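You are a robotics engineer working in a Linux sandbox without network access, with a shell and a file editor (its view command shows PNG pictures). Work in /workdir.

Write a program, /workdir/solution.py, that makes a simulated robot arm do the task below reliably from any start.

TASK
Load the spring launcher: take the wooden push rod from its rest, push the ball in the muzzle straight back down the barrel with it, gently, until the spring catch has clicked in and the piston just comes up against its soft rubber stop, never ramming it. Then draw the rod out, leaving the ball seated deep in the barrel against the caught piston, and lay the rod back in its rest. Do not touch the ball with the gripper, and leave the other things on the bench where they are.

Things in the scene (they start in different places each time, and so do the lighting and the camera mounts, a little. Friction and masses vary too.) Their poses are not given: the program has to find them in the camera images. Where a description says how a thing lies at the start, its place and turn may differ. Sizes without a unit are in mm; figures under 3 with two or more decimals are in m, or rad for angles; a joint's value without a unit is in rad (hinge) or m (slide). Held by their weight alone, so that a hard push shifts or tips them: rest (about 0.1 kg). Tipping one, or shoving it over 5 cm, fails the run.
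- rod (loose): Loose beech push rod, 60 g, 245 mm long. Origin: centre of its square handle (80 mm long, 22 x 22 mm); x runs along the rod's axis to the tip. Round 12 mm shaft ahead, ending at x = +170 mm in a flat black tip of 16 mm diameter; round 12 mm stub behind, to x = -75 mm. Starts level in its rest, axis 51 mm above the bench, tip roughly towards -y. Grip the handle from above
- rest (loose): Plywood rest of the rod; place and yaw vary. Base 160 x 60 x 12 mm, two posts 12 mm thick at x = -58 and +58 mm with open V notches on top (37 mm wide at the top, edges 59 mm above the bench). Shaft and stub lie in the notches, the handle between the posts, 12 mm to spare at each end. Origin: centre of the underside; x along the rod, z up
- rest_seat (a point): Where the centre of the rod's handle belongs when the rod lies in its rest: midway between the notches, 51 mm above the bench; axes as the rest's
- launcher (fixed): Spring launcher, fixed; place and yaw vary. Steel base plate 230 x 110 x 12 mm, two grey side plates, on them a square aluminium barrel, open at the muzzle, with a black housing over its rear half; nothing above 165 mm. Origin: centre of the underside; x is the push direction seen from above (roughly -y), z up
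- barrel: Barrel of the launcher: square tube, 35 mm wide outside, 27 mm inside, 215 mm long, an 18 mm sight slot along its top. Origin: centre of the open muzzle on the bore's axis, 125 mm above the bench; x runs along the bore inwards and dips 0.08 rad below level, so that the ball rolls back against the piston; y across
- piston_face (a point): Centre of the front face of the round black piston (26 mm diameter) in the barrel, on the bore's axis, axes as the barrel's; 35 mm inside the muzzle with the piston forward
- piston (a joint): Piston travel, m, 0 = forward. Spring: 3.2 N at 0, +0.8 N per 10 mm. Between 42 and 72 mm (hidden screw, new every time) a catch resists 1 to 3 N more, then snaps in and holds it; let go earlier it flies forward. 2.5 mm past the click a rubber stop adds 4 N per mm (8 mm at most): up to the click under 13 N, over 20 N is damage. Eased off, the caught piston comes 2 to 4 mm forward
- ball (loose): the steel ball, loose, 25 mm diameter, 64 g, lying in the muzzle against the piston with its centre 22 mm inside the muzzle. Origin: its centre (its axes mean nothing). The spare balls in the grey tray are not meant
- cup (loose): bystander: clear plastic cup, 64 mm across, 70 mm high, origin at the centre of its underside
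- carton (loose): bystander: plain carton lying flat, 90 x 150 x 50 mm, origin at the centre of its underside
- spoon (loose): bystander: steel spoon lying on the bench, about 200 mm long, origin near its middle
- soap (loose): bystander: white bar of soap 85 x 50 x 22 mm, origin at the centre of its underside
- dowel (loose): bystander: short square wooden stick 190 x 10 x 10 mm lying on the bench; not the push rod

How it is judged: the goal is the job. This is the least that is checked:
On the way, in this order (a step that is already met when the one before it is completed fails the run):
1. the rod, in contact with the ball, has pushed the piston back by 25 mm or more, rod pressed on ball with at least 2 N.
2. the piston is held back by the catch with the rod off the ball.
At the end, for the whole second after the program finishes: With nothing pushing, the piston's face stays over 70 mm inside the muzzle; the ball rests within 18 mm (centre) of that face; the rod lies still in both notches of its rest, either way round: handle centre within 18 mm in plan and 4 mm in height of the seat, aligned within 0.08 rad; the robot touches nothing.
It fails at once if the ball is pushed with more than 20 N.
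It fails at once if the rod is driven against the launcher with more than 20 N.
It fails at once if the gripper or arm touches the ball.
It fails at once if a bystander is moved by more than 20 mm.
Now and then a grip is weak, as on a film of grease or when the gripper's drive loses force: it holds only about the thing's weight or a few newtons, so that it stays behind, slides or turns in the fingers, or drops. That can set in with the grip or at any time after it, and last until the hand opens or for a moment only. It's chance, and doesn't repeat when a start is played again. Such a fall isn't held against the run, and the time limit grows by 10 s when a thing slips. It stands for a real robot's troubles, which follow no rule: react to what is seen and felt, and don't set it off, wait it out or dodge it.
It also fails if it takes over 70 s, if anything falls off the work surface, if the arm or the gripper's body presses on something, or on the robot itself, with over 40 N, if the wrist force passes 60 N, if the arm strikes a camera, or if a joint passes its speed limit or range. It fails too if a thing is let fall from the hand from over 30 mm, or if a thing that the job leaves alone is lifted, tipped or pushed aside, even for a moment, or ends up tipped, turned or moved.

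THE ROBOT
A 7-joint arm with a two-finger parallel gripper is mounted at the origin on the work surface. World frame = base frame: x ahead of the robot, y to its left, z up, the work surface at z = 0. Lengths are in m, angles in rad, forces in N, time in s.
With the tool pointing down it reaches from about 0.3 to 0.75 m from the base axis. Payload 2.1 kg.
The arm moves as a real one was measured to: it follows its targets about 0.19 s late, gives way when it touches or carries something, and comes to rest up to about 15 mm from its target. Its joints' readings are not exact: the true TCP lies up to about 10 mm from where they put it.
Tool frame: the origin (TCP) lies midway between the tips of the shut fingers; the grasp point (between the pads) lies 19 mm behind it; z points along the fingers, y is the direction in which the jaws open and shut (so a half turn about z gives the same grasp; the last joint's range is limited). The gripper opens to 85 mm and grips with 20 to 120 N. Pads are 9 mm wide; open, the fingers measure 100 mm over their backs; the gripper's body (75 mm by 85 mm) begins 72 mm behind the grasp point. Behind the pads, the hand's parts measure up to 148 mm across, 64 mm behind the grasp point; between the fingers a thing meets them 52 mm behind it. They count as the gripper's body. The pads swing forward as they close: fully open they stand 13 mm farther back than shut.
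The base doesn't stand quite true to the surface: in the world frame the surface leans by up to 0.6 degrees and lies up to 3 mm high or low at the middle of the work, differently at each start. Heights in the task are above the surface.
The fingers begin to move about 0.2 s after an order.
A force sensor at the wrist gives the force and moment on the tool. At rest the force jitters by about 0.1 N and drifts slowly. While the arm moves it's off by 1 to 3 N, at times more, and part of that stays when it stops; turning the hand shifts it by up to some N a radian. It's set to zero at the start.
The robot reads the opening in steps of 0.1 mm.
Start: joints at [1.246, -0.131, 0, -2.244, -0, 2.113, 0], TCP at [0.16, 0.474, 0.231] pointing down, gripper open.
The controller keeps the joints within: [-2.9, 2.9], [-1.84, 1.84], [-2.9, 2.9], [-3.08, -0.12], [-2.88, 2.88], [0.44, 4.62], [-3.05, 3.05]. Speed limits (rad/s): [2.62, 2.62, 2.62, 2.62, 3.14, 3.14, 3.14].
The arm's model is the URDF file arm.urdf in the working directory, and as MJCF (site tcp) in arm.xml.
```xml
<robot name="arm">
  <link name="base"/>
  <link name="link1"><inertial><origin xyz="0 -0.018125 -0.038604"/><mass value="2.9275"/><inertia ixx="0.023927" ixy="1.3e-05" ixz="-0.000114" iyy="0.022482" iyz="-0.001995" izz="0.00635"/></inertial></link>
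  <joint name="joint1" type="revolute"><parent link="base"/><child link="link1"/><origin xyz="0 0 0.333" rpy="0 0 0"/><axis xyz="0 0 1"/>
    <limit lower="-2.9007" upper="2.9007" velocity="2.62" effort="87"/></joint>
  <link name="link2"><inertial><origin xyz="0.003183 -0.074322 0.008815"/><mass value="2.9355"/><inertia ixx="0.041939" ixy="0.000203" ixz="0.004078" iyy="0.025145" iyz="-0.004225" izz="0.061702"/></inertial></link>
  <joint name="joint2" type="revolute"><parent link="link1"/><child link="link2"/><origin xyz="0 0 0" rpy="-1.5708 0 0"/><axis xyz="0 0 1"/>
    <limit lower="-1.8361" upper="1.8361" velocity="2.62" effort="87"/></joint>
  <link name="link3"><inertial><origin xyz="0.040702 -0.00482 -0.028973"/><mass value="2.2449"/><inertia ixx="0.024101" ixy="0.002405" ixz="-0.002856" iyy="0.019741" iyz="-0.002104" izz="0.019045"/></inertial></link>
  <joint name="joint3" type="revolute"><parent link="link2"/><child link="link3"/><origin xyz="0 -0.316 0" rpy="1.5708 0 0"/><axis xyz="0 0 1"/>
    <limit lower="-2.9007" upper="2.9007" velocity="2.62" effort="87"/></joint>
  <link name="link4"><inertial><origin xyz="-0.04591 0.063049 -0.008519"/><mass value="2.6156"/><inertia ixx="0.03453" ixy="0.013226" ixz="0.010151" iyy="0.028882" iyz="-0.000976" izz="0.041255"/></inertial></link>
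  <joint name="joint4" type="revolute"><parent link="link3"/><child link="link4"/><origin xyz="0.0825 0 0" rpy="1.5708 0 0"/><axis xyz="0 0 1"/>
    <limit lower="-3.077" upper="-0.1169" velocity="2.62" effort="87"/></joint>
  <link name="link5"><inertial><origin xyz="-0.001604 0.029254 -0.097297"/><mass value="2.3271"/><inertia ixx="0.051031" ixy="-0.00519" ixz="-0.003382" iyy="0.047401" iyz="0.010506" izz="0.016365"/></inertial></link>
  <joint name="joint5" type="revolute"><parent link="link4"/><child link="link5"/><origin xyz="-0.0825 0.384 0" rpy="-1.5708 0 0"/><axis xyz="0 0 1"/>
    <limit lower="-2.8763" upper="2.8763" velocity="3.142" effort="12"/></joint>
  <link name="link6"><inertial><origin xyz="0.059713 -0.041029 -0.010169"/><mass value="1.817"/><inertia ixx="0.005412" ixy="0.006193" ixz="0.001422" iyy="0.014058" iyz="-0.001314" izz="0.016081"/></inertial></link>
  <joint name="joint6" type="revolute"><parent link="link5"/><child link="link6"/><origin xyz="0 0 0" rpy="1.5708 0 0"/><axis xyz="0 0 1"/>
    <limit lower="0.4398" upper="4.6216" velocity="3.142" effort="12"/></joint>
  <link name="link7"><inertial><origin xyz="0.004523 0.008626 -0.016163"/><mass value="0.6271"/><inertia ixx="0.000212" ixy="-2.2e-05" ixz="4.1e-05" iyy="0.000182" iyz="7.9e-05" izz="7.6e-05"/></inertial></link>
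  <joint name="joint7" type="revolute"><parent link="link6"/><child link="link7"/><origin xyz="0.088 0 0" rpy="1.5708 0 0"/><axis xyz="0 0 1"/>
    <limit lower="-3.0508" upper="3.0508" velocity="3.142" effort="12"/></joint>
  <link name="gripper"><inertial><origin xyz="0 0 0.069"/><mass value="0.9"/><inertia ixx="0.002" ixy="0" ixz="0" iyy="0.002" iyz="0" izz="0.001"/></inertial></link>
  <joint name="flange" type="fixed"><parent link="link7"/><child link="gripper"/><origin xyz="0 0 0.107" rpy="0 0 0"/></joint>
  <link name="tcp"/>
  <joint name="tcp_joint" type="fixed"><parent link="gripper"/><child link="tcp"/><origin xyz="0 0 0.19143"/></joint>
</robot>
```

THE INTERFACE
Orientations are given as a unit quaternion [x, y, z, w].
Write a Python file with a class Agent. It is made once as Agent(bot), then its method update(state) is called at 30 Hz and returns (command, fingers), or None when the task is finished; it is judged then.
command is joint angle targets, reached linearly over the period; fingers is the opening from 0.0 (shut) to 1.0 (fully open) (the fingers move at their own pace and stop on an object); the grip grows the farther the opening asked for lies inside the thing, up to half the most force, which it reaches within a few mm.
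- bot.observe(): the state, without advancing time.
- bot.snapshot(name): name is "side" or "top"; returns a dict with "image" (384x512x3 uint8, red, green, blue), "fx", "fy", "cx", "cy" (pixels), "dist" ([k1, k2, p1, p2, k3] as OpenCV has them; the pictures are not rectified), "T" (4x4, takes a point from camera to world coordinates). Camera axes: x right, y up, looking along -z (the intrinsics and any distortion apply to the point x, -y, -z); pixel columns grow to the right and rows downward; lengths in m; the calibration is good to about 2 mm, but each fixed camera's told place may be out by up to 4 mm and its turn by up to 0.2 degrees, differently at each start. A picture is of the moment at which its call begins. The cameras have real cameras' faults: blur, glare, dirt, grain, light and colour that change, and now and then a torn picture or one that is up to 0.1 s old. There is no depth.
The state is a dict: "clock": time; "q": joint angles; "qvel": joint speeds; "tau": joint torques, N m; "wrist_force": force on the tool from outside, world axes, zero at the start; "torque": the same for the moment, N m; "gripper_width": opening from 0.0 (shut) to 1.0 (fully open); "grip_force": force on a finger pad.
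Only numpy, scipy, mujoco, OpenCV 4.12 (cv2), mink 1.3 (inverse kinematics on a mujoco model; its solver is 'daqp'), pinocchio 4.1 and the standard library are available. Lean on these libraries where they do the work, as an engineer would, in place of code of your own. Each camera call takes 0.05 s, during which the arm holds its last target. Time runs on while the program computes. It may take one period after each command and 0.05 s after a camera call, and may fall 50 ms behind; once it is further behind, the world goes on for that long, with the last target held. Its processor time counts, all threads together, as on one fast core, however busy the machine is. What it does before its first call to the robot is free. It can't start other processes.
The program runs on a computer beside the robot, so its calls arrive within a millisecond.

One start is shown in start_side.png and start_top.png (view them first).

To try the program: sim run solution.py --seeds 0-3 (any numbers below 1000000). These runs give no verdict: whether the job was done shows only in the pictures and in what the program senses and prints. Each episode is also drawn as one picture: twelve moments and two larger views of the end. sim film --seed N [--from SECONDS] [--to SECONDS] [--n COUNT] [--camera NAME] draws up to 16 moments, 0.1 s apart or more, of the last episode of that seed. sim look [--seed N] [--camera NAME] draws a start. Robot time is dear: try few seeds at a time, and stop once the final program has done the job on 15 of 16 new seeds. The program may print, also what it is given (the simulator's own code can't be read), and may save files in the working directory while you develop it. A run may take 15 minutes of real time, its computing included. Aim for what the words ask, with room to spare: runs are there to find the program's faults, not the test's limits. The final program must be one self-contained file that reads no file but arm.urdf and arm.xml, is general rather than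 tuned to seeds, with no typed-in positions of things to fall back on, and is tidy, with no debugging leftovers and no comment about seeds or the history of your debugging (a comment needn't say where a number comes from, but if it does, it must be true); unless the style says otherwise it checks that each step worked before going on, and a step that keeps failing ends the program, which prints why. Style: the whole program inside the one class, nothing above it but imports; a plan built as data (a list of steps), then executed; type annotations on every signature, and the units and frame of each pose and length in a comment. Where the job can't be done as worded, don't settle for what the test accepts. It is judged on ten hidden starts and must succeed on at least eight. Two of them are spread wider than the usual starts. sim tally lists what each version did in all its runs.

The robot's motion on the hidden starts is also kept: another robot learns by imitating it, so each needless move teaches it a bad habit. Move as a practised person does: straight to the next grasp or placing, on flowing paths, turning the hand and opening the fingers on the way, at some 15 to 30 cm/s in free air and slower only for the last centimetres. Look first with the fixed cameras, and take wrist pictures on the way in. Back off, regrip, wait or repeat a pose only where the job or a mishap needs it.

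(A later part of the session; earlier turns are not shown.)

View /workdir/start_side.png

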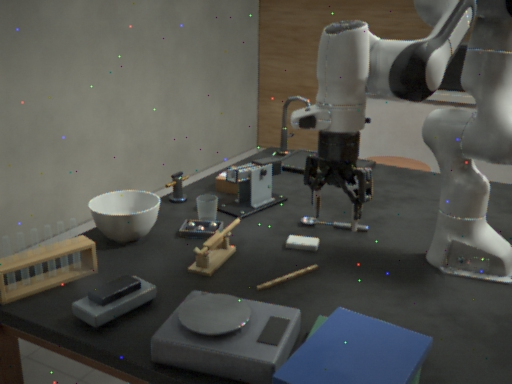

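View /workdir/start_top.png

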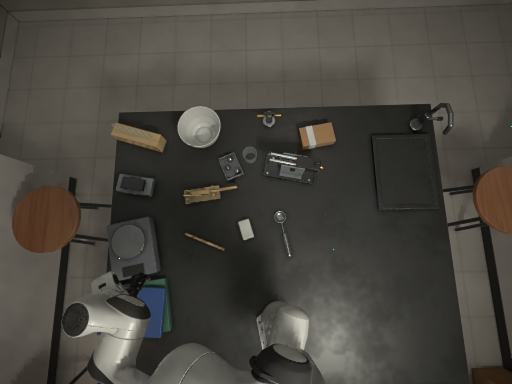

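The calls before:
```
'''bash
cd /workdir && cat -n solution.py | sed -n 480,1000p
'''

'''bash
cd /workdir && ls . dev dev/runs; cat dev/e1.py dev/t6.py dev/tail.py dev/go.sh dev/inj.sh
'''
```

```text
   480	                break
   481	        return choice
   482	
   483	    def centred(self, rod_in_hand: np.ndarray) -> np.ndarray:
   484	        """The same grip with the rod square and midway between the jaws, as they hold it."""
   485	        return self.pose(self.vector(rod_in_hand) * (1, 0, 1, 0, 1, 0))
   486	
   487	    def way_out(self) -> np.ndarray:
   488	        """First leg of a carry, m, world: back along the bore if the tip is in or at the muzzle, else up."""
   489	        tip = np.linalg.inv(self.barrel) @ self.pose(self.goal) @ self.rod_in_hand @ self.TIP
   490	        if np.abs(tip[1:3]).max() < 0.03 and tip[0] > -0.04:
   491	            return -self.barrel[:3, 0] * (tip[0] + 0.045)
   492	        return np.array([0, 0, max(self.CARRY_HEIGHT - self.goal[2], 0)])
   493	
   494	    def before_muzzle(self) -> np.ndarray:
   495	        """The hand's vector that holds the rod along the bore, its tip just outside the muzzle.
   496	
   497	        At a far launcher the hand rolls about the rod towards the robot, which keeps the elbow bent.
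   498	        """
   499	        across, up = self.NUDGES[self.faults["tip hit the rim"]]
   500	        for roll in np.arange(0, 0.45, 0.01):
   501	            rod = self.barrel @ self.pose([-self.STANDOFF - self.TIP[0], across, up, 0, 0, roll])
   502	            hand = self.vector(rod @ np.linalg.inv(self.rod_in_hand))
   503	            if self.stretch(hand) < self.EASY_STRETCH:
   504	                break
   505	        return self.within_reach(hand)
   506	
   507	    def depth(self) -> float:
   508	        """How far the rod's tip is inside the muzzle, m along barrel x."""
   509	        return (np.linalg.inv(self.barrel) @ self.hand @ self.rod_in_hand @ self.TIP)[0]
   510	
   511	    def felt(self) -> np.ndarray:
   512	        """Force on the hand over the last 0.1 s, less the sensor's latest zero; N, world."""
   513	        return np.mean(list(self.forces)[-3:], 0) - self.zero
   514	
   515	    # ------------------------------------------------------------------ motion
   516	
   517	    def glide(self, step: np.ndarray, seconds: float, delay: float = 0.0) -> None:
   518	        """Adds a minimum-jerk change of the hand's vector; strokes that overlap blend into one curve."""
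   519	        self.strokes.append((self.now + self.LEAD + delay, seconds, step))
   520	        self.goal = self.goal + step
   521	
   522	    def travel(self, target: np.ndarray, leave: np.ndarray, enter: np.ndarray) -> None:
   523	        """One flowing move to the hand vector target that begins along leave and ends along enter (m, world)."""
   524	        leave, enter = np.r_[leave, 0, 0, 0], np.r_[enter, 0, 0, 0]
   525	        across = target - self.goal - leave - enter
   526	        first = 0.65 + np.linalg.norm(leave) / 0.25 if leave.any() else 0.0
   527	        ends = [self.stretch(self.goal + leave), self.stretch(target - enter)]
   528	        elbow_turn = 2 * np.ptp(np.arccos(np.minimum(np.divide(ends, self.FULL_STRETCH), 1)))  # rad, roughly
   529	        main = max(0.6 + np.linalg.norm(across[:3]) / 0.24, max(*np.abs(across[3:]), elbow_turn) / 0.6)
   530	        last = 0.9 + np.linalg.norm(enter) / 0.15
   531	        start = first * (0.6 if leave[:2].any() else 0.35)
   532	        if first:
   533	            self.glide(leave, first)
   534	        self.glide(across, main, start)
   535	        if enter.any():
   536	            self.glide(enter, last, start + main - 0.55 * last)
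   537	
   538	    def reference(self, time: float) -> np.ndarray:
   539	        """The hand's wanted vector at the given time."""
   540	        vector = self.goal.copy()
   541	        for start, seconds, step in self.strokes:
   542	            u = min(max((time - start) / seconds, 0), 1)
   543	            vector -= step * (1 - u ** 3 * (10 - 15 * u + 6 * u * u))
   544	        return vector
   545	
   546	    def brake(self, seconds: float) -> None:
   547	        """Drops the strokes under way and runs out smoothly within the given time."""
   548	        time = self.now + self.LEAD
   549	        here = self.reference(time)
   550	        run_out = (here - self.reference(time - self.TICK)) / self.TICK * seconds / 1.875
   551	        self.goal, self.strokes = here + run_out, [(time - seconds, 2 * seconds, 2 * run_out)] if seconds else []
   552	
   553	    def wait(self, seconds: float) -> Task:
   554	        end = self.now + seconds
   555	        while self.now < end:
   556	            yield
   557	
   558	    def arrive(self, early: float) -> Task:
   559	        """Waits until the motion has only the given seconds left."""
   560	        while any(start + seconds - early > self.now for start, seconds, _ in self.strokes):
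   561	            yield
   562	
   563	    def feel_down(self, force: float, early: float) -> Task:
   564	        """Follows a descent to early seconds before its end; stops it and returns True at an upward force (N)."""
   565	        self.zero = np.mean(self.forces, 0)
   566	        for _ in self.arrive(early):
   567	            if self.felt()[2] > force and self.hand[2, 3] > self.reference(self.now)[2] + 0.0005:
   568	                self.brake(0)
   569	                return True
   570	            yield
   571	        return False
   572	
   573	    def servo(self) -> np.ndarray:
   574	        """Joint targets, offset so that the drive's springs give the torque that following the reference takes."""
   575	        self.strokes = [stroke for stroke in self.strokes if stroke[0] + stroke[1] > self.now]
   576	        time = self.now + self.LEAD
   577	        shift = np.r_[self.hand_shift, 0, 0, 0]
   578	        tools = [self.pose(self.reference(time + k * self.TICK) - shift) @ self.tool_in_hand for k in (-1, 0, 1)]
   579	        self.reach_task.set_target(mink.SE3.from_matrix(tools[1]))
   580	        for _ in range(2):
   581	            change = mink.solve_ik(self.ik, [self.reach_task, self.elbow_task], 1.0, "daqp", 1e-6)
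   582	            self.ik.integrate_inplace(change, 1.0)
   583	        self.trail.append((time, self.ik.q))
   584	        times, angles = zip(*self.trail)
   585	        error = np.array([np.interp(self.now, times, joint) for joint in np.transpose(angles)]) - self.state["q"]
   586	
   587	        self.data.qpos[:] = self.ik.q
   588	        mujoco.mj_forward(self.model, self.data)
   589	        tip = tools[1] @ np.linalg.inv(self.tool_in_hand) @ self.rod_in_hand @ self.TIP
   590	        at_tool, at_tip, at_flange = map(self.jacobian, (tools[1][:3, 3], tip[:3], self.data.body("gripper").xpos))
   591	        at_tool[:, 2] = 0  # the third joint is kept still
   592	        twists = [np.r_[b[:3, 3] - a[:3, 3], Rotation.from_matrix(b[:3, :3] @ a[:3, :3].T).as_rotvec()]
   593	                  for a, b in itertools.pairwise(tools)]
   594	        rates = twists @ np.linalg.solve(at_tool @ at_tool.T + 2e-4 * np.eye(6), at_tool) / self.TICK
   595	        speed = rates.mean(0)
   596	
   597	        stiffness = np.diag(self.JOINT_STIFFNESS) + at_flange.T * self.FLANGE_STIFFNESS @ at_flange
   598	        damping = np.diag(self.JOINT_DAMPING) + at_flange.T * self.FLANGE_DAMPING @ at_flange
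   599	        limit = 0.6 * self.JOINT_FRICTION
   600	        self.integral = np.clip(self.integral + 2.0 * self.TICK * stiffness @ error, -limit, limit)
   601	        torque = np.zeros(7)
   602	        mujoco.mj_mulM(self.model, self.data, torque, (rates[1] - rates[0]) / self.TICK)
   603	        torque += damping @ speed + self.JOINT_BIAS + self.integral + at_tip[:3].T @ self.load
   604	        torque += 0.8 * self.JOINT_FRICTION * np.tanh(speed / 0.01 + error / 0.003)
   605	        return self.ik.q + np.linalg.solve(stiffness, torque) + 0.5 * error
   606	
   607	    def jacobian(self, point: np.ndarray) -> np.ndarray:
   608	        """Of a point (m, base frame) that moves with the gripper."""
   609	        jacobian = np.zeros((6, 7))
   610	        mujoco.mj_jac(self.model, self.data, jacobian[:3], jacobian[3:], point, self.model.body("gripper").id)
   611	        return jacobian
   612	
   613	    # ------------------------------------------------------------------ pictures
   614	
   615	    @staticmethod
   616	    def finish(task: Task) -> Any:
   617	        """Does a piece of picture work at once instead of spreading it over control periods."""
   618	        while True:
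   619	            try:
   620	                next(task)
   621	            except StopIteration as end:
   622	                return end.value
   623	
   624	    def look(self, name: str, count: int) -> View:
   625	        """The median of count pictures, with a mask of what the arm leaves in sight."""
   626	        angles, shots = zip(*[(self.bot.observe()["q"], self.bot.snapshot(name)) for _ in range(count)])
   627	        view = SimpleNamespace(**shots[0], hand=self.hand_at(np.mean(angles, 0)), wrist=self.link("link6"), marks=None)
   628	        images = np.array([shot["image"] for shot in shots], np.float32)
   629	        view.image = images.mean(0) if count < 3 else images.sum(0) - images.max(0) - images.min(0)
   630	        if name == "side":
   631	            view.cx, view.cy = self.side_shift + (view.cx, view.cy)
   632	        view.clear = np.ones(view.image.shape[:2], np.float32)
   633	        palm, cap = self.placed(np.array([[0, 0, 0.1], [0, 0, 0.33]]), view.hand)  # m, hand frame
   634	        wrist, elbow = view.wrist[:3, 3], self.link("link4")[:3, 3]
   635	        for start, end, radius in ((palm, cap, 0.05), (cap, wrist, 0.05), (wrist, elbow, 0.06)):  # m
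   636	            centres = np.linspace(start, end, 10)
   637	            sizes = radius * view.fx / ((view.T[:3, 3] - centres) @ view.T[:3, 2])
   638	            for pixel, size in zip(self.project(view, centres).round().astype(int).tolist(), sizes):
   639	                cv2.circle(view.clear, pixel, round(size), 0.0, cv2.FILLED)
   640	        return view
   641	
   642	    def without_backdrop(self, side: View) -> View:
   643	        """A copy of a side view that shows only what is new since the earlier pictures, such as the rod."""
   644	        changes = np.log(side.image + 30) - np.log(np.array(self.backdrops) + 30)
   645	        changes -= np.median(changes[:, 140:300:4, 150:400:4], (1, 2), keepdims=True)  # the light's drift
   646	        first, second = (cv2.GaussianBlur(cv2.cvtColor(np.abs(c), cv2.COLOR_RGB2GRAY), (0, 0), 4) for c in changes)
   647	        image = 100 * np.where((first < second)[..., None], *changes)
   648	        smooth = cv2.GaussianBlur(image, (0, 0), 0.8) + 128
   649	        red, green, blue = cv2.split(smooth - cv2.medianBlur(np.clip(smooth, 0, 255).astype(np.uint8), 15))
   650	        marks = np.hypot((red + green + blue) / 3, 1.4 * (red - blue)) / 40
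   651	        return SimpleNamespace(**{**vars(side), "image": image, "marks": marks})
   652	
   653	    @staticmethod
   654	    def project(view: View, points: np.ndarray) -> np.ndarray:
   655	        """World points (m) to pixel columns and rows."""
   656	        local = (points - view.T[:3, 3]) @ view.T[:3, :3]
   657	        x, y = -local[..., 0] / local[..., 2], local[..., 1] / local[..., 2]
   658	        k1, k2, p1, p2, k3 = view.dist
   659	        r = x * x + y * y
   660	        radial = 1 + r * (k1 + r * (k2 + r * k3))
   661	        return np.stack([view.cx + view.fx * (x * radial + 2 * p1 * x * y + p2 * (r + 2 * x * x)),
   662	                         view.cy + view.fy * (y * radial + 2 * p2 * x * y + p1 * (r + 2 * y * y))], -1)
   663	
   664	    @staticmethod
   665	    def sample(image: np.ndarray, pixels: np.ndarray) -> np.ndarray:
   666	        return cv2.remap(image, pixels.astype(np.float32), None, cv2.INTER_LINEAR, borderMode=cv2.BORDER_REPLICATE)
   667	
   668	    @staticmethod
   669	    def detail(image: np.ndarray, blur: float) -> np.ndarray:
   670	        """Keeps the edges and drops grain (finer than blur, px) and shading."""
   671	        image = cv2.GaussianBlur(image, (0, 0), blur)
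   672	        return image - cv2.GaussianBlur(image, (0, 0), 2.0)
   673	
   674	    def locate(self, top: View, channel: np.ndarray, outline: tuple, shape: Shape) -> Task:
   675	        """Pose of a thing that stands on the bench, or None."""
   676	        for guess in (yield from self.search(top, channel, outline, self.START_YAWS)):
   677	            pose, match = yield from self.fit([top], shape, guess, self.ON_BENCH, 5)
   678	            print('locate', self.vector(pose).round(4), match)
   679	            if match > 0.65:
   680	                return pose
   681	        return None
   682	
   683	    def search(self, top: View, channel: np.ndarray, outline: tuple, yaws: np.ndarray) -> Task:
   684	        """The three poses on the bench at which the outline best matches one channel of the top picture."""
   685	        cell = 0.004  # m
   686	        xs, ys = np.arange(0.15, 0.9, cell), np.arange(-0.6, 0.65, cell)  # m, world: the arm's workspace
   687	        maps = []
   688	        for height, _ in outline:
   689	            grid = np.stack(np.meshgrid(xs, ys, [height], indexing="ij"), -1)[:, :, 0]
   690	            flat = self.detail(self.sample(channel, self.project(top, grid)), 0.3)
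   691	            maps.append(flat / np.sqrt(cv2.GaussianBlur(flat * flat, (0, 0), 5) + 0.3 * flat.var()))
   692	            yield
   693	        a, b = np.mgrid[-45:46, -45:46].astype(np.float32) * cell * 1000  # mm, world axes
   694	        scores = np.zeros((len(yaws), len(xs), len(ys)), np.float32)
   695	        for score, yaw in zip(scores, yaws):
   696	            x, y = np.cos(yaw) * a + np.sin(yaw) * b, np.cos(yaw) * b - np.sin(yaw) * a
   697	            for flat, (_, rectangles) in zip(maps, outline):
   698	                inside = np.max([np.min([x - x0, x1 - x, y - y0, y1 - y], 0) for x0, x1, y0, y1 in rectangles], 0)
   699	                kernel = self.detail(np.clip(inside / 4 + 0.5, 0, 1).astype(np.float32), 0.7)
   700	                score += cv2.filter2D(flat, -1, kernel / np.abs(kernel).sum(), borderType=cv2.BORDER_CONSTANT)
   701	            yield
   702	        found = []
   703	        for _ in range(3):
   704	            k, i, j = np.unravel_index(scores.argmax(), scores.shape)
   705	            found.append((self.pose([xs[i], ys[j], 0, yaws[k], 0, 0]), scores[k, i, j] / len(maps)))
   706	            scores[:, max(i - 6, 0):i + 7, max(j - 6, 0):j + 7] = -np.inf
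   707	        return found
   708	
   709	    def calibrate_hand(self, top: View) -> None:
   710	        """Finds the dark cap on the wrist in the top picture and steers out the joints' error in plan."""
   711	        brightness = np.log(cv2.GaussianBlur(top.image.mean(2), (0, 0), 0.5) + 10)
   712	        shifts = np.mgrid[-14:15, -14:15, 0:1].reshape(3, -1).T / 1000  # m, world
   713	        turn = np.arange(40) * np.pi / 20
   714	        spokes = np.c_[np.cos(turn), -0.21 * np.cos(turn), np.sin(turn)]
< truncated lines 236-238 >
...           + shifts[:, None])) for radius in (0.0347, 0.0317))
   718	        contrast = np.tanh(2 * (outside - inside)).mean(1)
   719	        print('cap', shifts[contrast.argmax()], contrast.max())
   720	        if contrast.max() > 0.2:
   721	            shift = np.r_[shifts[contrast.argmax()], 0, 0, 0]
   722	            self.hand_shift, self.goal = self.hand_shift + shift[:3], self.goal + shift
   723	            self.glide(-shift, 0.5)
   724	
   725	    def calibrate_side(self, side: View) -> None:
   726	        """Shifts the side camera's centre so that it shows the launcher where the top camera does."""
   727	        shape, pose, known = self.launcher_shape, self.launcher, self.side_shift
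   728	        left, top, right, bottom = window = self.window(side, shape, pose)
   729	        cover = self.cover(side, shape, pose, window)[1]
   730	        grey = self.detail(side.image.mean(2), 0.6)
   731	        grey = side.clear * grey / np.sqrt(cv2.GaussianBlur(grey * grey, (0, 0), 3) + 4)
   732	        shifts = np.mgrid[-5:6, -5:6].reshape(2, -1).T  # px
   733	        overlap = cover.T @ np.array([grey[top + v:bottom + v, left + u:right + u].ravel() for u, v in shifts]).T
   734	        explained = (overlap * np.linalg.solve(cover.T @ cover + 0.02 * np.eye(len(shape)), overlap)).sum(0)
   735	        shift = shifts[explained.argmax()]
   736	        trial = SimpleNamespace(**{**vars(side), "cx": side.cx + shift[0], "cy": side.cy + shift[1]})
   737	        fitted, match = self.finish(self.fit([trial], shape, pose, (0, 0.01, 0.01, 0, 0, 0), 2))
   738	        if match > 0.5:
   739	            shift = shift + self.project(side, fitted[:3, 3]) - self.project(side, pose[:3, 3])
   740	            side.cx, side.cy = shift + (side.cx, side.cy)
   741	            self.side_shift = known + shift
   742	        print('side', self.side_shift.round(2), match)
   743	
   744	    def seek_rod(self, views: list[View], guess: np.ndarray, spread: Sequence[float]) -> tuple[np.ndarray, float]:
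   745	        """Rough pose of the rod within spread (a vector in its own frame) of guess, and its score: up to 1 a view.
   746	
   747	        Its place along its own axis is set by where its wood ends in the first view.
   748	        """
   749	        random, best, free = np.random.default_rng(0), np.zeros(6), np.flatnonzero(spread)
   750	        along = np.linspace(-0.068, 0.152, 18)  # m, rod x
   751	        for scale in (1.5, 0.6, 0.25):
   752	            trials = best + scale * np.array(spread) * random.normal(size=(600, 6)) * random.random((600, 6)) ** 0.5
   753	            trials[0] = best
   754	            axes = Rotation.from_euler("ZYX", trials[:, 3:]).as_matrix()[:, :, 0] @ guess[:3, :3].T
   755	            readings = [self.ridge(view, self.placed(trials[:, :3], guess), axes, along) for view in views]
   756	            scores = sum((ridge * clear).sum(1) / np.maximum(clear.sum(1), 8) for ridge, clear in readings)
   757	            choice = (scores - 0.01 * np.square(trials[:, free] / np.take(spread, free)).sum(1)).argmax()
   758	            best = trials[choice]
   759	            slide = self.rod_slide(views[0], guess @ self.pose(best))
   760	            guess = guess.copy()
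   761	            guess[:3, 3] += slide * axes[choice]
   762	        print('seek', best.round(4), scores[choice].round(2))
   763	        return guess @ self.pose(best), scores[choice]
   764	
   765	    def rod_slide(self, view: View, rod: np.ndarray) -> float:
   766	        """How far (m, rod x) the shaft's end is seen ahead of where the given pose has it; 0 if it is not seen."""
   767	        along = np.arange(0.07, 0.215, 0.002)  # m, rod x
   768	        (ridge,), (clear,) = self.ridge(view, rod[None, :3, 3], rod[None, :3, 0], along)
   769	        gain = np.cumsum((ridge - 0.5 * np.percentile(ridge, 85)) * clear)
   770	        end = gain.argmax()
   771	        plain = 8 <= end < len(along) - 5 and clear[end - 8:end + 5].all() and ridge[end - 8:end].mean() > 0.4
   772	        return along[end] - 0.1635 if plain else 0.0  # the wood ends at 0.160 m and blur lengthens it
   773	
   774	    @staticmethod
   775	    def orange(view: View) -> np.ndarray:
   776	        """A channel in which wood stands out from the grey bench."""
   777	        return 1.5 * view.image[..., 0] - view.image[..., 2]
   778	
   779	    @staticmethod
   780	    def woodiness(view: View) -> np.ndarray:
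   781	        """Logarithmic measure of how bright and how orange each pixel is."""
   782	        red, _, blue = cv2.split(cv2.GaussianBlur(view.image, (0, 0), 0.7))
   783	        bench = np.s_[190:330:4, 150:420:4]  # px; both cameras see mostly the grey bench here
   784	        balance, level = np.median((red[bench] + 1) / (blue[bench] + 1)), np.median(red[bench])
   785	        return np.log(np.maximum(1.25 * red - balance * blue, 0) + 0.1 * level + 2)
   786	
   787	    def ridge(self, view: View, centres: np.ndarray, axes: np.ndarray,
   788	              along: np.ndarray) -> tuple[np.ndarray, np.ndarray]:
   789	        """How much wood stands out from both flanks (0 to 1), and what is in sight, at points of trial rods.
   790	
   791	        Each trial has a centre (m, world) and a direction; along gives the points (m, rod x).
   792	        """
   793	        if view.marks is None:
   794	            view.marks = self.woodiness(view)
   795	        middle = self.project(view, centres[:, None] + along[:, None] * axes[:, None])
   796	        normal = (middle[:, -1] - middle[:, 0])[:, ::-1] * [1, -1]
   797	        normal *= view.fx / np.linalg.norm(centres[0] - view.T[:3, 3]) / np.linalg.norm(normal, axis=1, keepdims=True)
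   798	        aside = np.where(np.abs(along) < 0.045, 0.02, 0.012)[:, None] * normal[:, None]  # m off the axis, in px
   799	        on, left, right = (self.sample(view.marks, middle + k * aside) for k in (0, -1, 1))
   800	        return np.tanh(np.maximum(on - np.maximum(left, right), 0) / 0.6), self.sample(view.clear, middle)
   801	
   802	    def fit(self, views: list[View], shape: Shape, pose: np.ndarray, spread: Sequence[float], rounds: int) -> Task:
   803	        """Moves a drawing of the shape onto the pictures (robust Gauss-Newton, each patch in its own best colour).
   804	
   805	        spread is the uncertainty of pose as a vector in its own frame, 0 where it is held. Returns the fitted
   806	        pose and the share of the pictures' detail that the drawing explains.
   807	        """
   808	        free = np.flatnonzero(spread)
   809	        steps = np.diag([0.001] * 3 + [0.007] * 3)[free]  # m, rad
   810	        prior = np.diag((steps.sum(1) / np.take(spread, free)) ** 2)
   811	        offset = np.zeros(6)
   812	        windows = [self.window(view, shape, pose) for view in views]
   813	        for _ in range(rounds):
   814	            curvature, slope, matches = prior.copy(), -prior @ (offset[free] / steps.sum(1)), []
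   815	            for view, window in zip(views, windows):
   816	                crop = np.s_[window[1]:window[3], window[0]:window[2]]
   817	                seen = self.detail(view.image[crop], 0.6).reshape(-1, 3)
   818	                near, cover = self.cover(view, shape, pose @ self.pose(offset), window)
   819	                weight = near = near * view.clear[crop].ravel()
   820	                if near.sum() < 30:
   821	                    continue
   822	                for _ in range(3):
   823	                    weighted = cover.T * weight
   824	                    colours = np.linalg.solve(weighted @ cover + 0.02 * np.eye(len(shape)), weighted @ seen)
   825	                    miss = seen - cover @ colours.astype(np.float32)
   826	                    square = np.square(miss).mean(1)
   827	                    noise = 6 * np.median(square[near > 0]) + 0.01
   828	                    weight = near / (1 + square / noise)
   829	                matches.append(1 - weight @ square / (weight @ np.square(seen).mean(1) + 0.01))
   830	                palette = np.r_[np.zeros((1, 3)), colours].astype(np.float32)
   831	                rates = np.array([self.paint(view, shape, pose @ self.pose(offset + step), window, palette)
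   832	                                  - self.paint(view, shape, pose @ self.pose(offset - step), window, palette)
   833	                                  for step in steps]) / 2
   834	                weighted = rates * np.repeat(weight, 3) / (5 * noise)
   835	                curvature += weighted @ rates.T
   836	                slope += weighted @ miss.ravel()
   837	                yield
   838	            offset += 1.3 * np.linalg.solve(curvature, slope) @ steps
   839	        return pose @ self.pose(offset), max(matches, default=0.0)
   840	
   841	    def window(self, view: View, shape: Shape, pose: np.ndarray) -> np.ndarray:
   842	        """Left, top, right and bottom (px) of the part of the picture around the shape."""
   843	        pixels = self.project(view, self.placed(np.concatenate([corners for corners, _ in shape]), pose))
   844	        size = np.array(view.clear.shape[::-1])
   845	        return np.r_[np.clip(pixels.min(0) - 6, 6, size - 16), np.clip(pixels.max(0) + 8, 16, size - 6)].astype(int)
   846	
   847	    def draw(self, view: View, shape: Shape, pose: np.ndarray, window: np.ndarray) -> np.ndarray:
   848	        """A finer copy of the window that holds the number of the patch seen at each dot, 0 for none."""
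   849	        labels = np.zeros((window[:1:-1] - window[1::-1]) * self.FINE, np.uint8)
   850	        eye = (view.T[:3, 3] - pose[:3, 3]) @ pose[:3, :3]
   851	        pixels = self.project(view, self.placed(np.concatenate([corners for corners, _ in shape]), pose))
   852	        dots = np.round(((pixels - window[:2] + 0.5) * self.FINE - 0.5) * 16).astype(np.int32)
   853	        end = 0
   854	        for number, (corners, normal) in enumerate(shape, 1):
   855	            end += len(corners)
   856	            if normal @ (eye - corners[0]) >= 0:
   857	                cv2.fillConvexPoly(labels, cv2.convexHull(dots[end - len(corners):end]), number, cv2.LINE_8, 4)
   858	        return labels
   859	
   860	    def paint(self, view: View, shape: Shape, pose: np.ndarray, window: np.ndarray, palette: np.ndarray) -> np.ndarray:
   861	        """The detail that the shape would show in the window, flattened."""
   862	        dots = np.take(palette, self.draw(view, shape, pose, window), 0)
   863	        return self.detail(cv2.resize(dots, window[2:] - window[:2], interpolation=cv2.INTER_AREA), 0.8).ravel()
   864	
   865	    def cover(self, view: View, shape: Shape, pose: np.ndarray, window: np.ndarray) -> tuple[np.ndarray, np.ndarray]:
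   866	        """Which of the window's pixels lie on or next to the shape, and each patch's share in their detail."""
   867	        labels, (width, height), count = self.draw(view, shape, pose, window), window[2:] - window[:2], len(shape) + 1
   868	        rows, columns = np.ogrid[:height * self.FINE, :width * self.FINE]
   869	        cells = (rows // self.FINE * width + columns // self.FINE) * count + labels
   870	        shares = np.bincount(cells.ravel(), minlength=height * width * count).reshape(height, width, count)
   871	        shares = shares.astype(np.float32) / self.FINE ** 2
   872	        near = cv2.dilate((shares[..., 0] < 1).astype(np.float32), np.ones((5, 5)))
   873	        return near.ravel(), self.detail(shares[..., 1:], 0.8).reshape(height * width, -1)
   874	
   875	    # ------------------------------------------------------------------ shapes (mm, in each thing's own frame)
   876	
   877	    def moved(self, shape: Shape, pose: np.ndarray) -> Shape:
   878	        return [(self.placed(corners, pose), pose[:3, :3] @ normal) for corners, normal in shape]
   879	
   880	    @staticmethod
   881	    def block(xs: Sequence[float], ys: Sequence[float], zs: Sequence[float], faces: str = "-x -y +z") -> Shape:
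   882	        """The named faces of a box; by default those of the launcher that the cameras can see."""
   883	        corners = np.array(list(itertools.product(xs, ys, zs))) / 1000
   884	        normals = [float(sign + "1") * np.eye(3)["xyz".index(axis)] for sign, axis in faces.split()]
   885	        return [(corners[np.isclose(corners @ normal, (corners @ normal).max())], normal) for normal in normals]
   886	
   887	    @staticmethod
   888	    def cylinder(start: Sequence[float], end: Sequence[float], radius: float) -> Shape:
   889	        across = np.linalg.svd([np.subtract(end, start)])[2][1:]
   890	        turn = np.arange(12) * np.pi / 6
   891	        ring = radius * np.c_[np.cos(turn), np.sin(turn)] @ across
   892	        return [(np.r_[start + ring, end + ring] / 1000, np.zeros(3))]
   893	
   894	    def build_rod(self) -> Shape:
   895	        shape = self.cylinder((160, 0, 0), (170, 0, 0), 8)
   896	        for x in (120, 80, 40):
   897	            shape += self.cylinder((x, 0, 0), (x + 40, 0, 0), 6)
   898	        shape += self.block((-40, 40), (-11, 11), (-11, 11), "-x +x -y +y +z")
   899	        return shape + self.cylinder((-75, 0, 0), (-40, 0, 0), 6)
   900	
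   901	    def build_rest(self) -> Shape:
   902	        shape = self.block((-80, 80), (-30, 30), (0, 12), "-x +x -y +y +z")
   903	        for x in (58, -58):
   904	            shape += self.block((x - 6, x + 6), (-18, 18), (12, 45), "-x +x -y +y +z")
   905	        return shape
   906	
   907	    def build_launcher(self) -> Shape:
   908	        base = self.block((-115, 115), (-55, 55), (0, 12))
   909	        for x, y in itertools.product((-95, 95), (40, -40)):
   910	            base += self.cylinder((x, y, 12), (x, y, 19), 4.7)  # screws
   911	        plates, tube, collar = (-39.1, 58.7), (7.4, 113.3), (0, 7.4)
   912	        far = self.block(plates, (28.2, 42.8), (12, 16.7)) + self.block(plates, (24.3, 28.2), (12, 136))
   913	        near = self.block(plates, (-28.2, -24.3), (12, 136)) + self.block(plates, (-42.8, -28.2), (12, 16.7))
   914	        knob = self.cylinder((10.6, -28.2, 117.4), (10.6, -36.3, 117.4), 11)
   915	        boxes = (  # barrel frame
   916	            ((113.3, 211.3), (-20.8, 20.8), (-22.6, 26)),  # housing
   917	            (collar, (13.5, 20), (-20, 20)), (tube, (-13.5, 13.5), (-17.5, -13.5)),  # far collar, floor
   918	            (tube, (13.5, 17.5), (-17.5, 17.5)), (collar, (-13.5, 13.5), (-20, -13.5)),  # far wall, lower collar
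   919	            ((34, 45), (-12, 12), (-12, 12)), (tube, (9, 17.5), (13.5, 17.5)),  # piston, far rail
   920	            (tube, (-17.5, -13.5), (-17.5, 17.5)), (tube, (-17.5, -9), (13.5, 17.5)),  # near wall, near rail
   921	            (collar, (-20, -13.5), (-20, 20)))  # near collar
   922	        barrel = [patch for box in boxes for patch in self.block(*box)]
   923	        return base + far + self.moved(barrel, self.barrel_in_launcher) + near + knob
```

```text
.:
arm.urdf
arm.xml
dev
pics
solution.py
start_side.png
start_top.png

dev:
a.png
b.png
cap.py
common.py
data
e1.py
e10.py
e11.py
e2.py
e3.py
e4.py
e5.py
e6.py
e7.py
e8.py
e9.py
f1.py
f2.py
f3.py
f4.py
f5.py
fit.py
go.sh
id2.py
ident.pkl
ident.py
inj.py
inj.sh
inj_12.py
inj_13.py
inj_14.py
inj_15.py
inj_16.py
inj_17.py
l0.npy
l1.npy
logged.py
lsim.py
o1
o2
o3
off.py
pl.py
probe.py
r1.npy
runs
side.png
t1.py
t2.py
t3.py
t4.py
t5.py
t6.py
tail.py
top.png
v1.py
v2.py
v3.py
v4.py
v5.py
v6.py
v7.py
v8.py
v9.py

dev/runs:
000.pkl
001.pkl
002.pkl
003.pkl
004.pkl
005.pkl
006.pkl
007.pkl
008.pkl
009.pkl
010.pkl
011.pkl
012.pkl
013.pkl
014.pkl
015.pkl
016.pkl
017.pkl
018.pkl
019.pkl
020.pkl
021.pkl
022.pkl
023.pkl
024.pkl
025.pkl
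026.pkl
027.pkl
028.pkl
029.pkl
030.pkl
031.pkl
032.pkl
033.pkl
034.pkl
035.pkl
036.pkl
import re
s=open('solution.py').read()
def rep(a,b):
    global s
    assert s.count(a)==1,(s.count(a),a);s=s.replace(a,b)
def body(name,new):
    global s
    m=re.search(r'    def %s\(.*?(?=\n\n    (?:def |@|# -))'%name,s,re.S);s=s[:m.start()]+new.strip('\n')+s[m.end():]
def save(): open('solution.py','w').write(s)
from off import *
np.set_printoptions(precision=2)
S=[[('top',{'q':np.array([1.246,-.1312,0,-2.2443,0,2.1125,0])},c) for c in load(i)['top'][:3]] for i in range(16)]+[run(k)[1][:3] for k in (19,20,*range(22,37))]
def share(a,v,sh,p):
    l,t,r,b=w=a.window(v,sh,p);near,cover=a.cover(v,sh,p,w)
    g=a.detail(v.image.mean(2),.6);g=(g/np.sqrt(cv2.GaussianBlur(g*g,(0,0),3)+4))[t:b,l:r].ravel()*near
    o=cover.T@g;return o@np.linalg.solve(cover.T@cover+.02*np.eye(len(sh)),o)/(g@g)
for P in S:
    a=agent(P);top=a.look('top',3);o=[]
    for ch,ol,sh in((a.orange(top),a.REST_OUTLINE,a.rest_shape+a.moved(a.rod_shape,a.seat_in_rest)),(top.image.mean(2),a.LAUNCHER_OUTLINE,a.launcher_shape)):
        C=a.finish(a.search(top,ch,ol,a.START_YAWS));R=[a.finish(a.fit([top],sh,g,a.ON_BENCH,5))[0] for g,s in C]
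        o+=[np.array([s for g,s in C]),np.array([share(a,top,sh,p) for p in R]),'|']
    print(*o)

import pickle as _pk, os as _os
_Base = Agent
class _Bot:
    def __init__(s, bot, ag): s.b = bot; s.ag = ag
    def observe(s): return s.b.observe()
    def snapshot(s, n):
        st = s.b.observe(); r = s.b.snapshot(n); s.ag._pics.append((n, st, r)); return r
class Agent(_Base):
    def __init__(s, bot):
        s._log = []; s._pics = []; super().__init__(_Bot(bot, s))
    def update(s, st):
        try:
            r = super().update(st)
        except Exception:
            import traceback; traceback.print_exc(); print(traceback.format_exc()); r = None
        if r is not None:
            s._log.append(dict(st, cmd=r[0], fing=r[1], ref=s.reference(s.now), load=s.load.copy(), grip=getattr(s, 'rod_in_hand', np.eye(4)).copy()))
        else:
            k = len(_os.listdir('/workdir/dev/runs'))
            while True:
                try: f = open('/workdir/dev/runs/%03d.pkl' % k, 'xb'); break
                except FileExistsError: k += 1
            _pk.dump((s._log, s._pics, {n: v for n, v in vars(s).items() if isinstance(v, (np.ndarray, float))}), f); f.close(); print('log', k)
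        return r
_u = Agent.update
def _upd(s, st):
    r = _u(s, st)
    weak = getattr(s, 'holding', False) and st['grip_force'] < 45
    if weak != getattr(s, '_weak', False): print('GRIP', 'weak' if weak else 'ends', round(st['clock'], 2), round(st['grip_force'], 1)); s._weak = weak
    return r
Agent.update = _upd
cd /workdir; cat solution.py dev/tail.py $2 > dev/logged.py; sim run dev/logged.py --seeds $1
cd /workdir; (cat solution.py dev/tail.py; echo "MODE=$2"; cat dev/inj.py) > dev/inj_$1.py; sim run dev/inj_$1.py --seeds $1-$1 | grep -v -e locate -e '^1 run' -e seek
```

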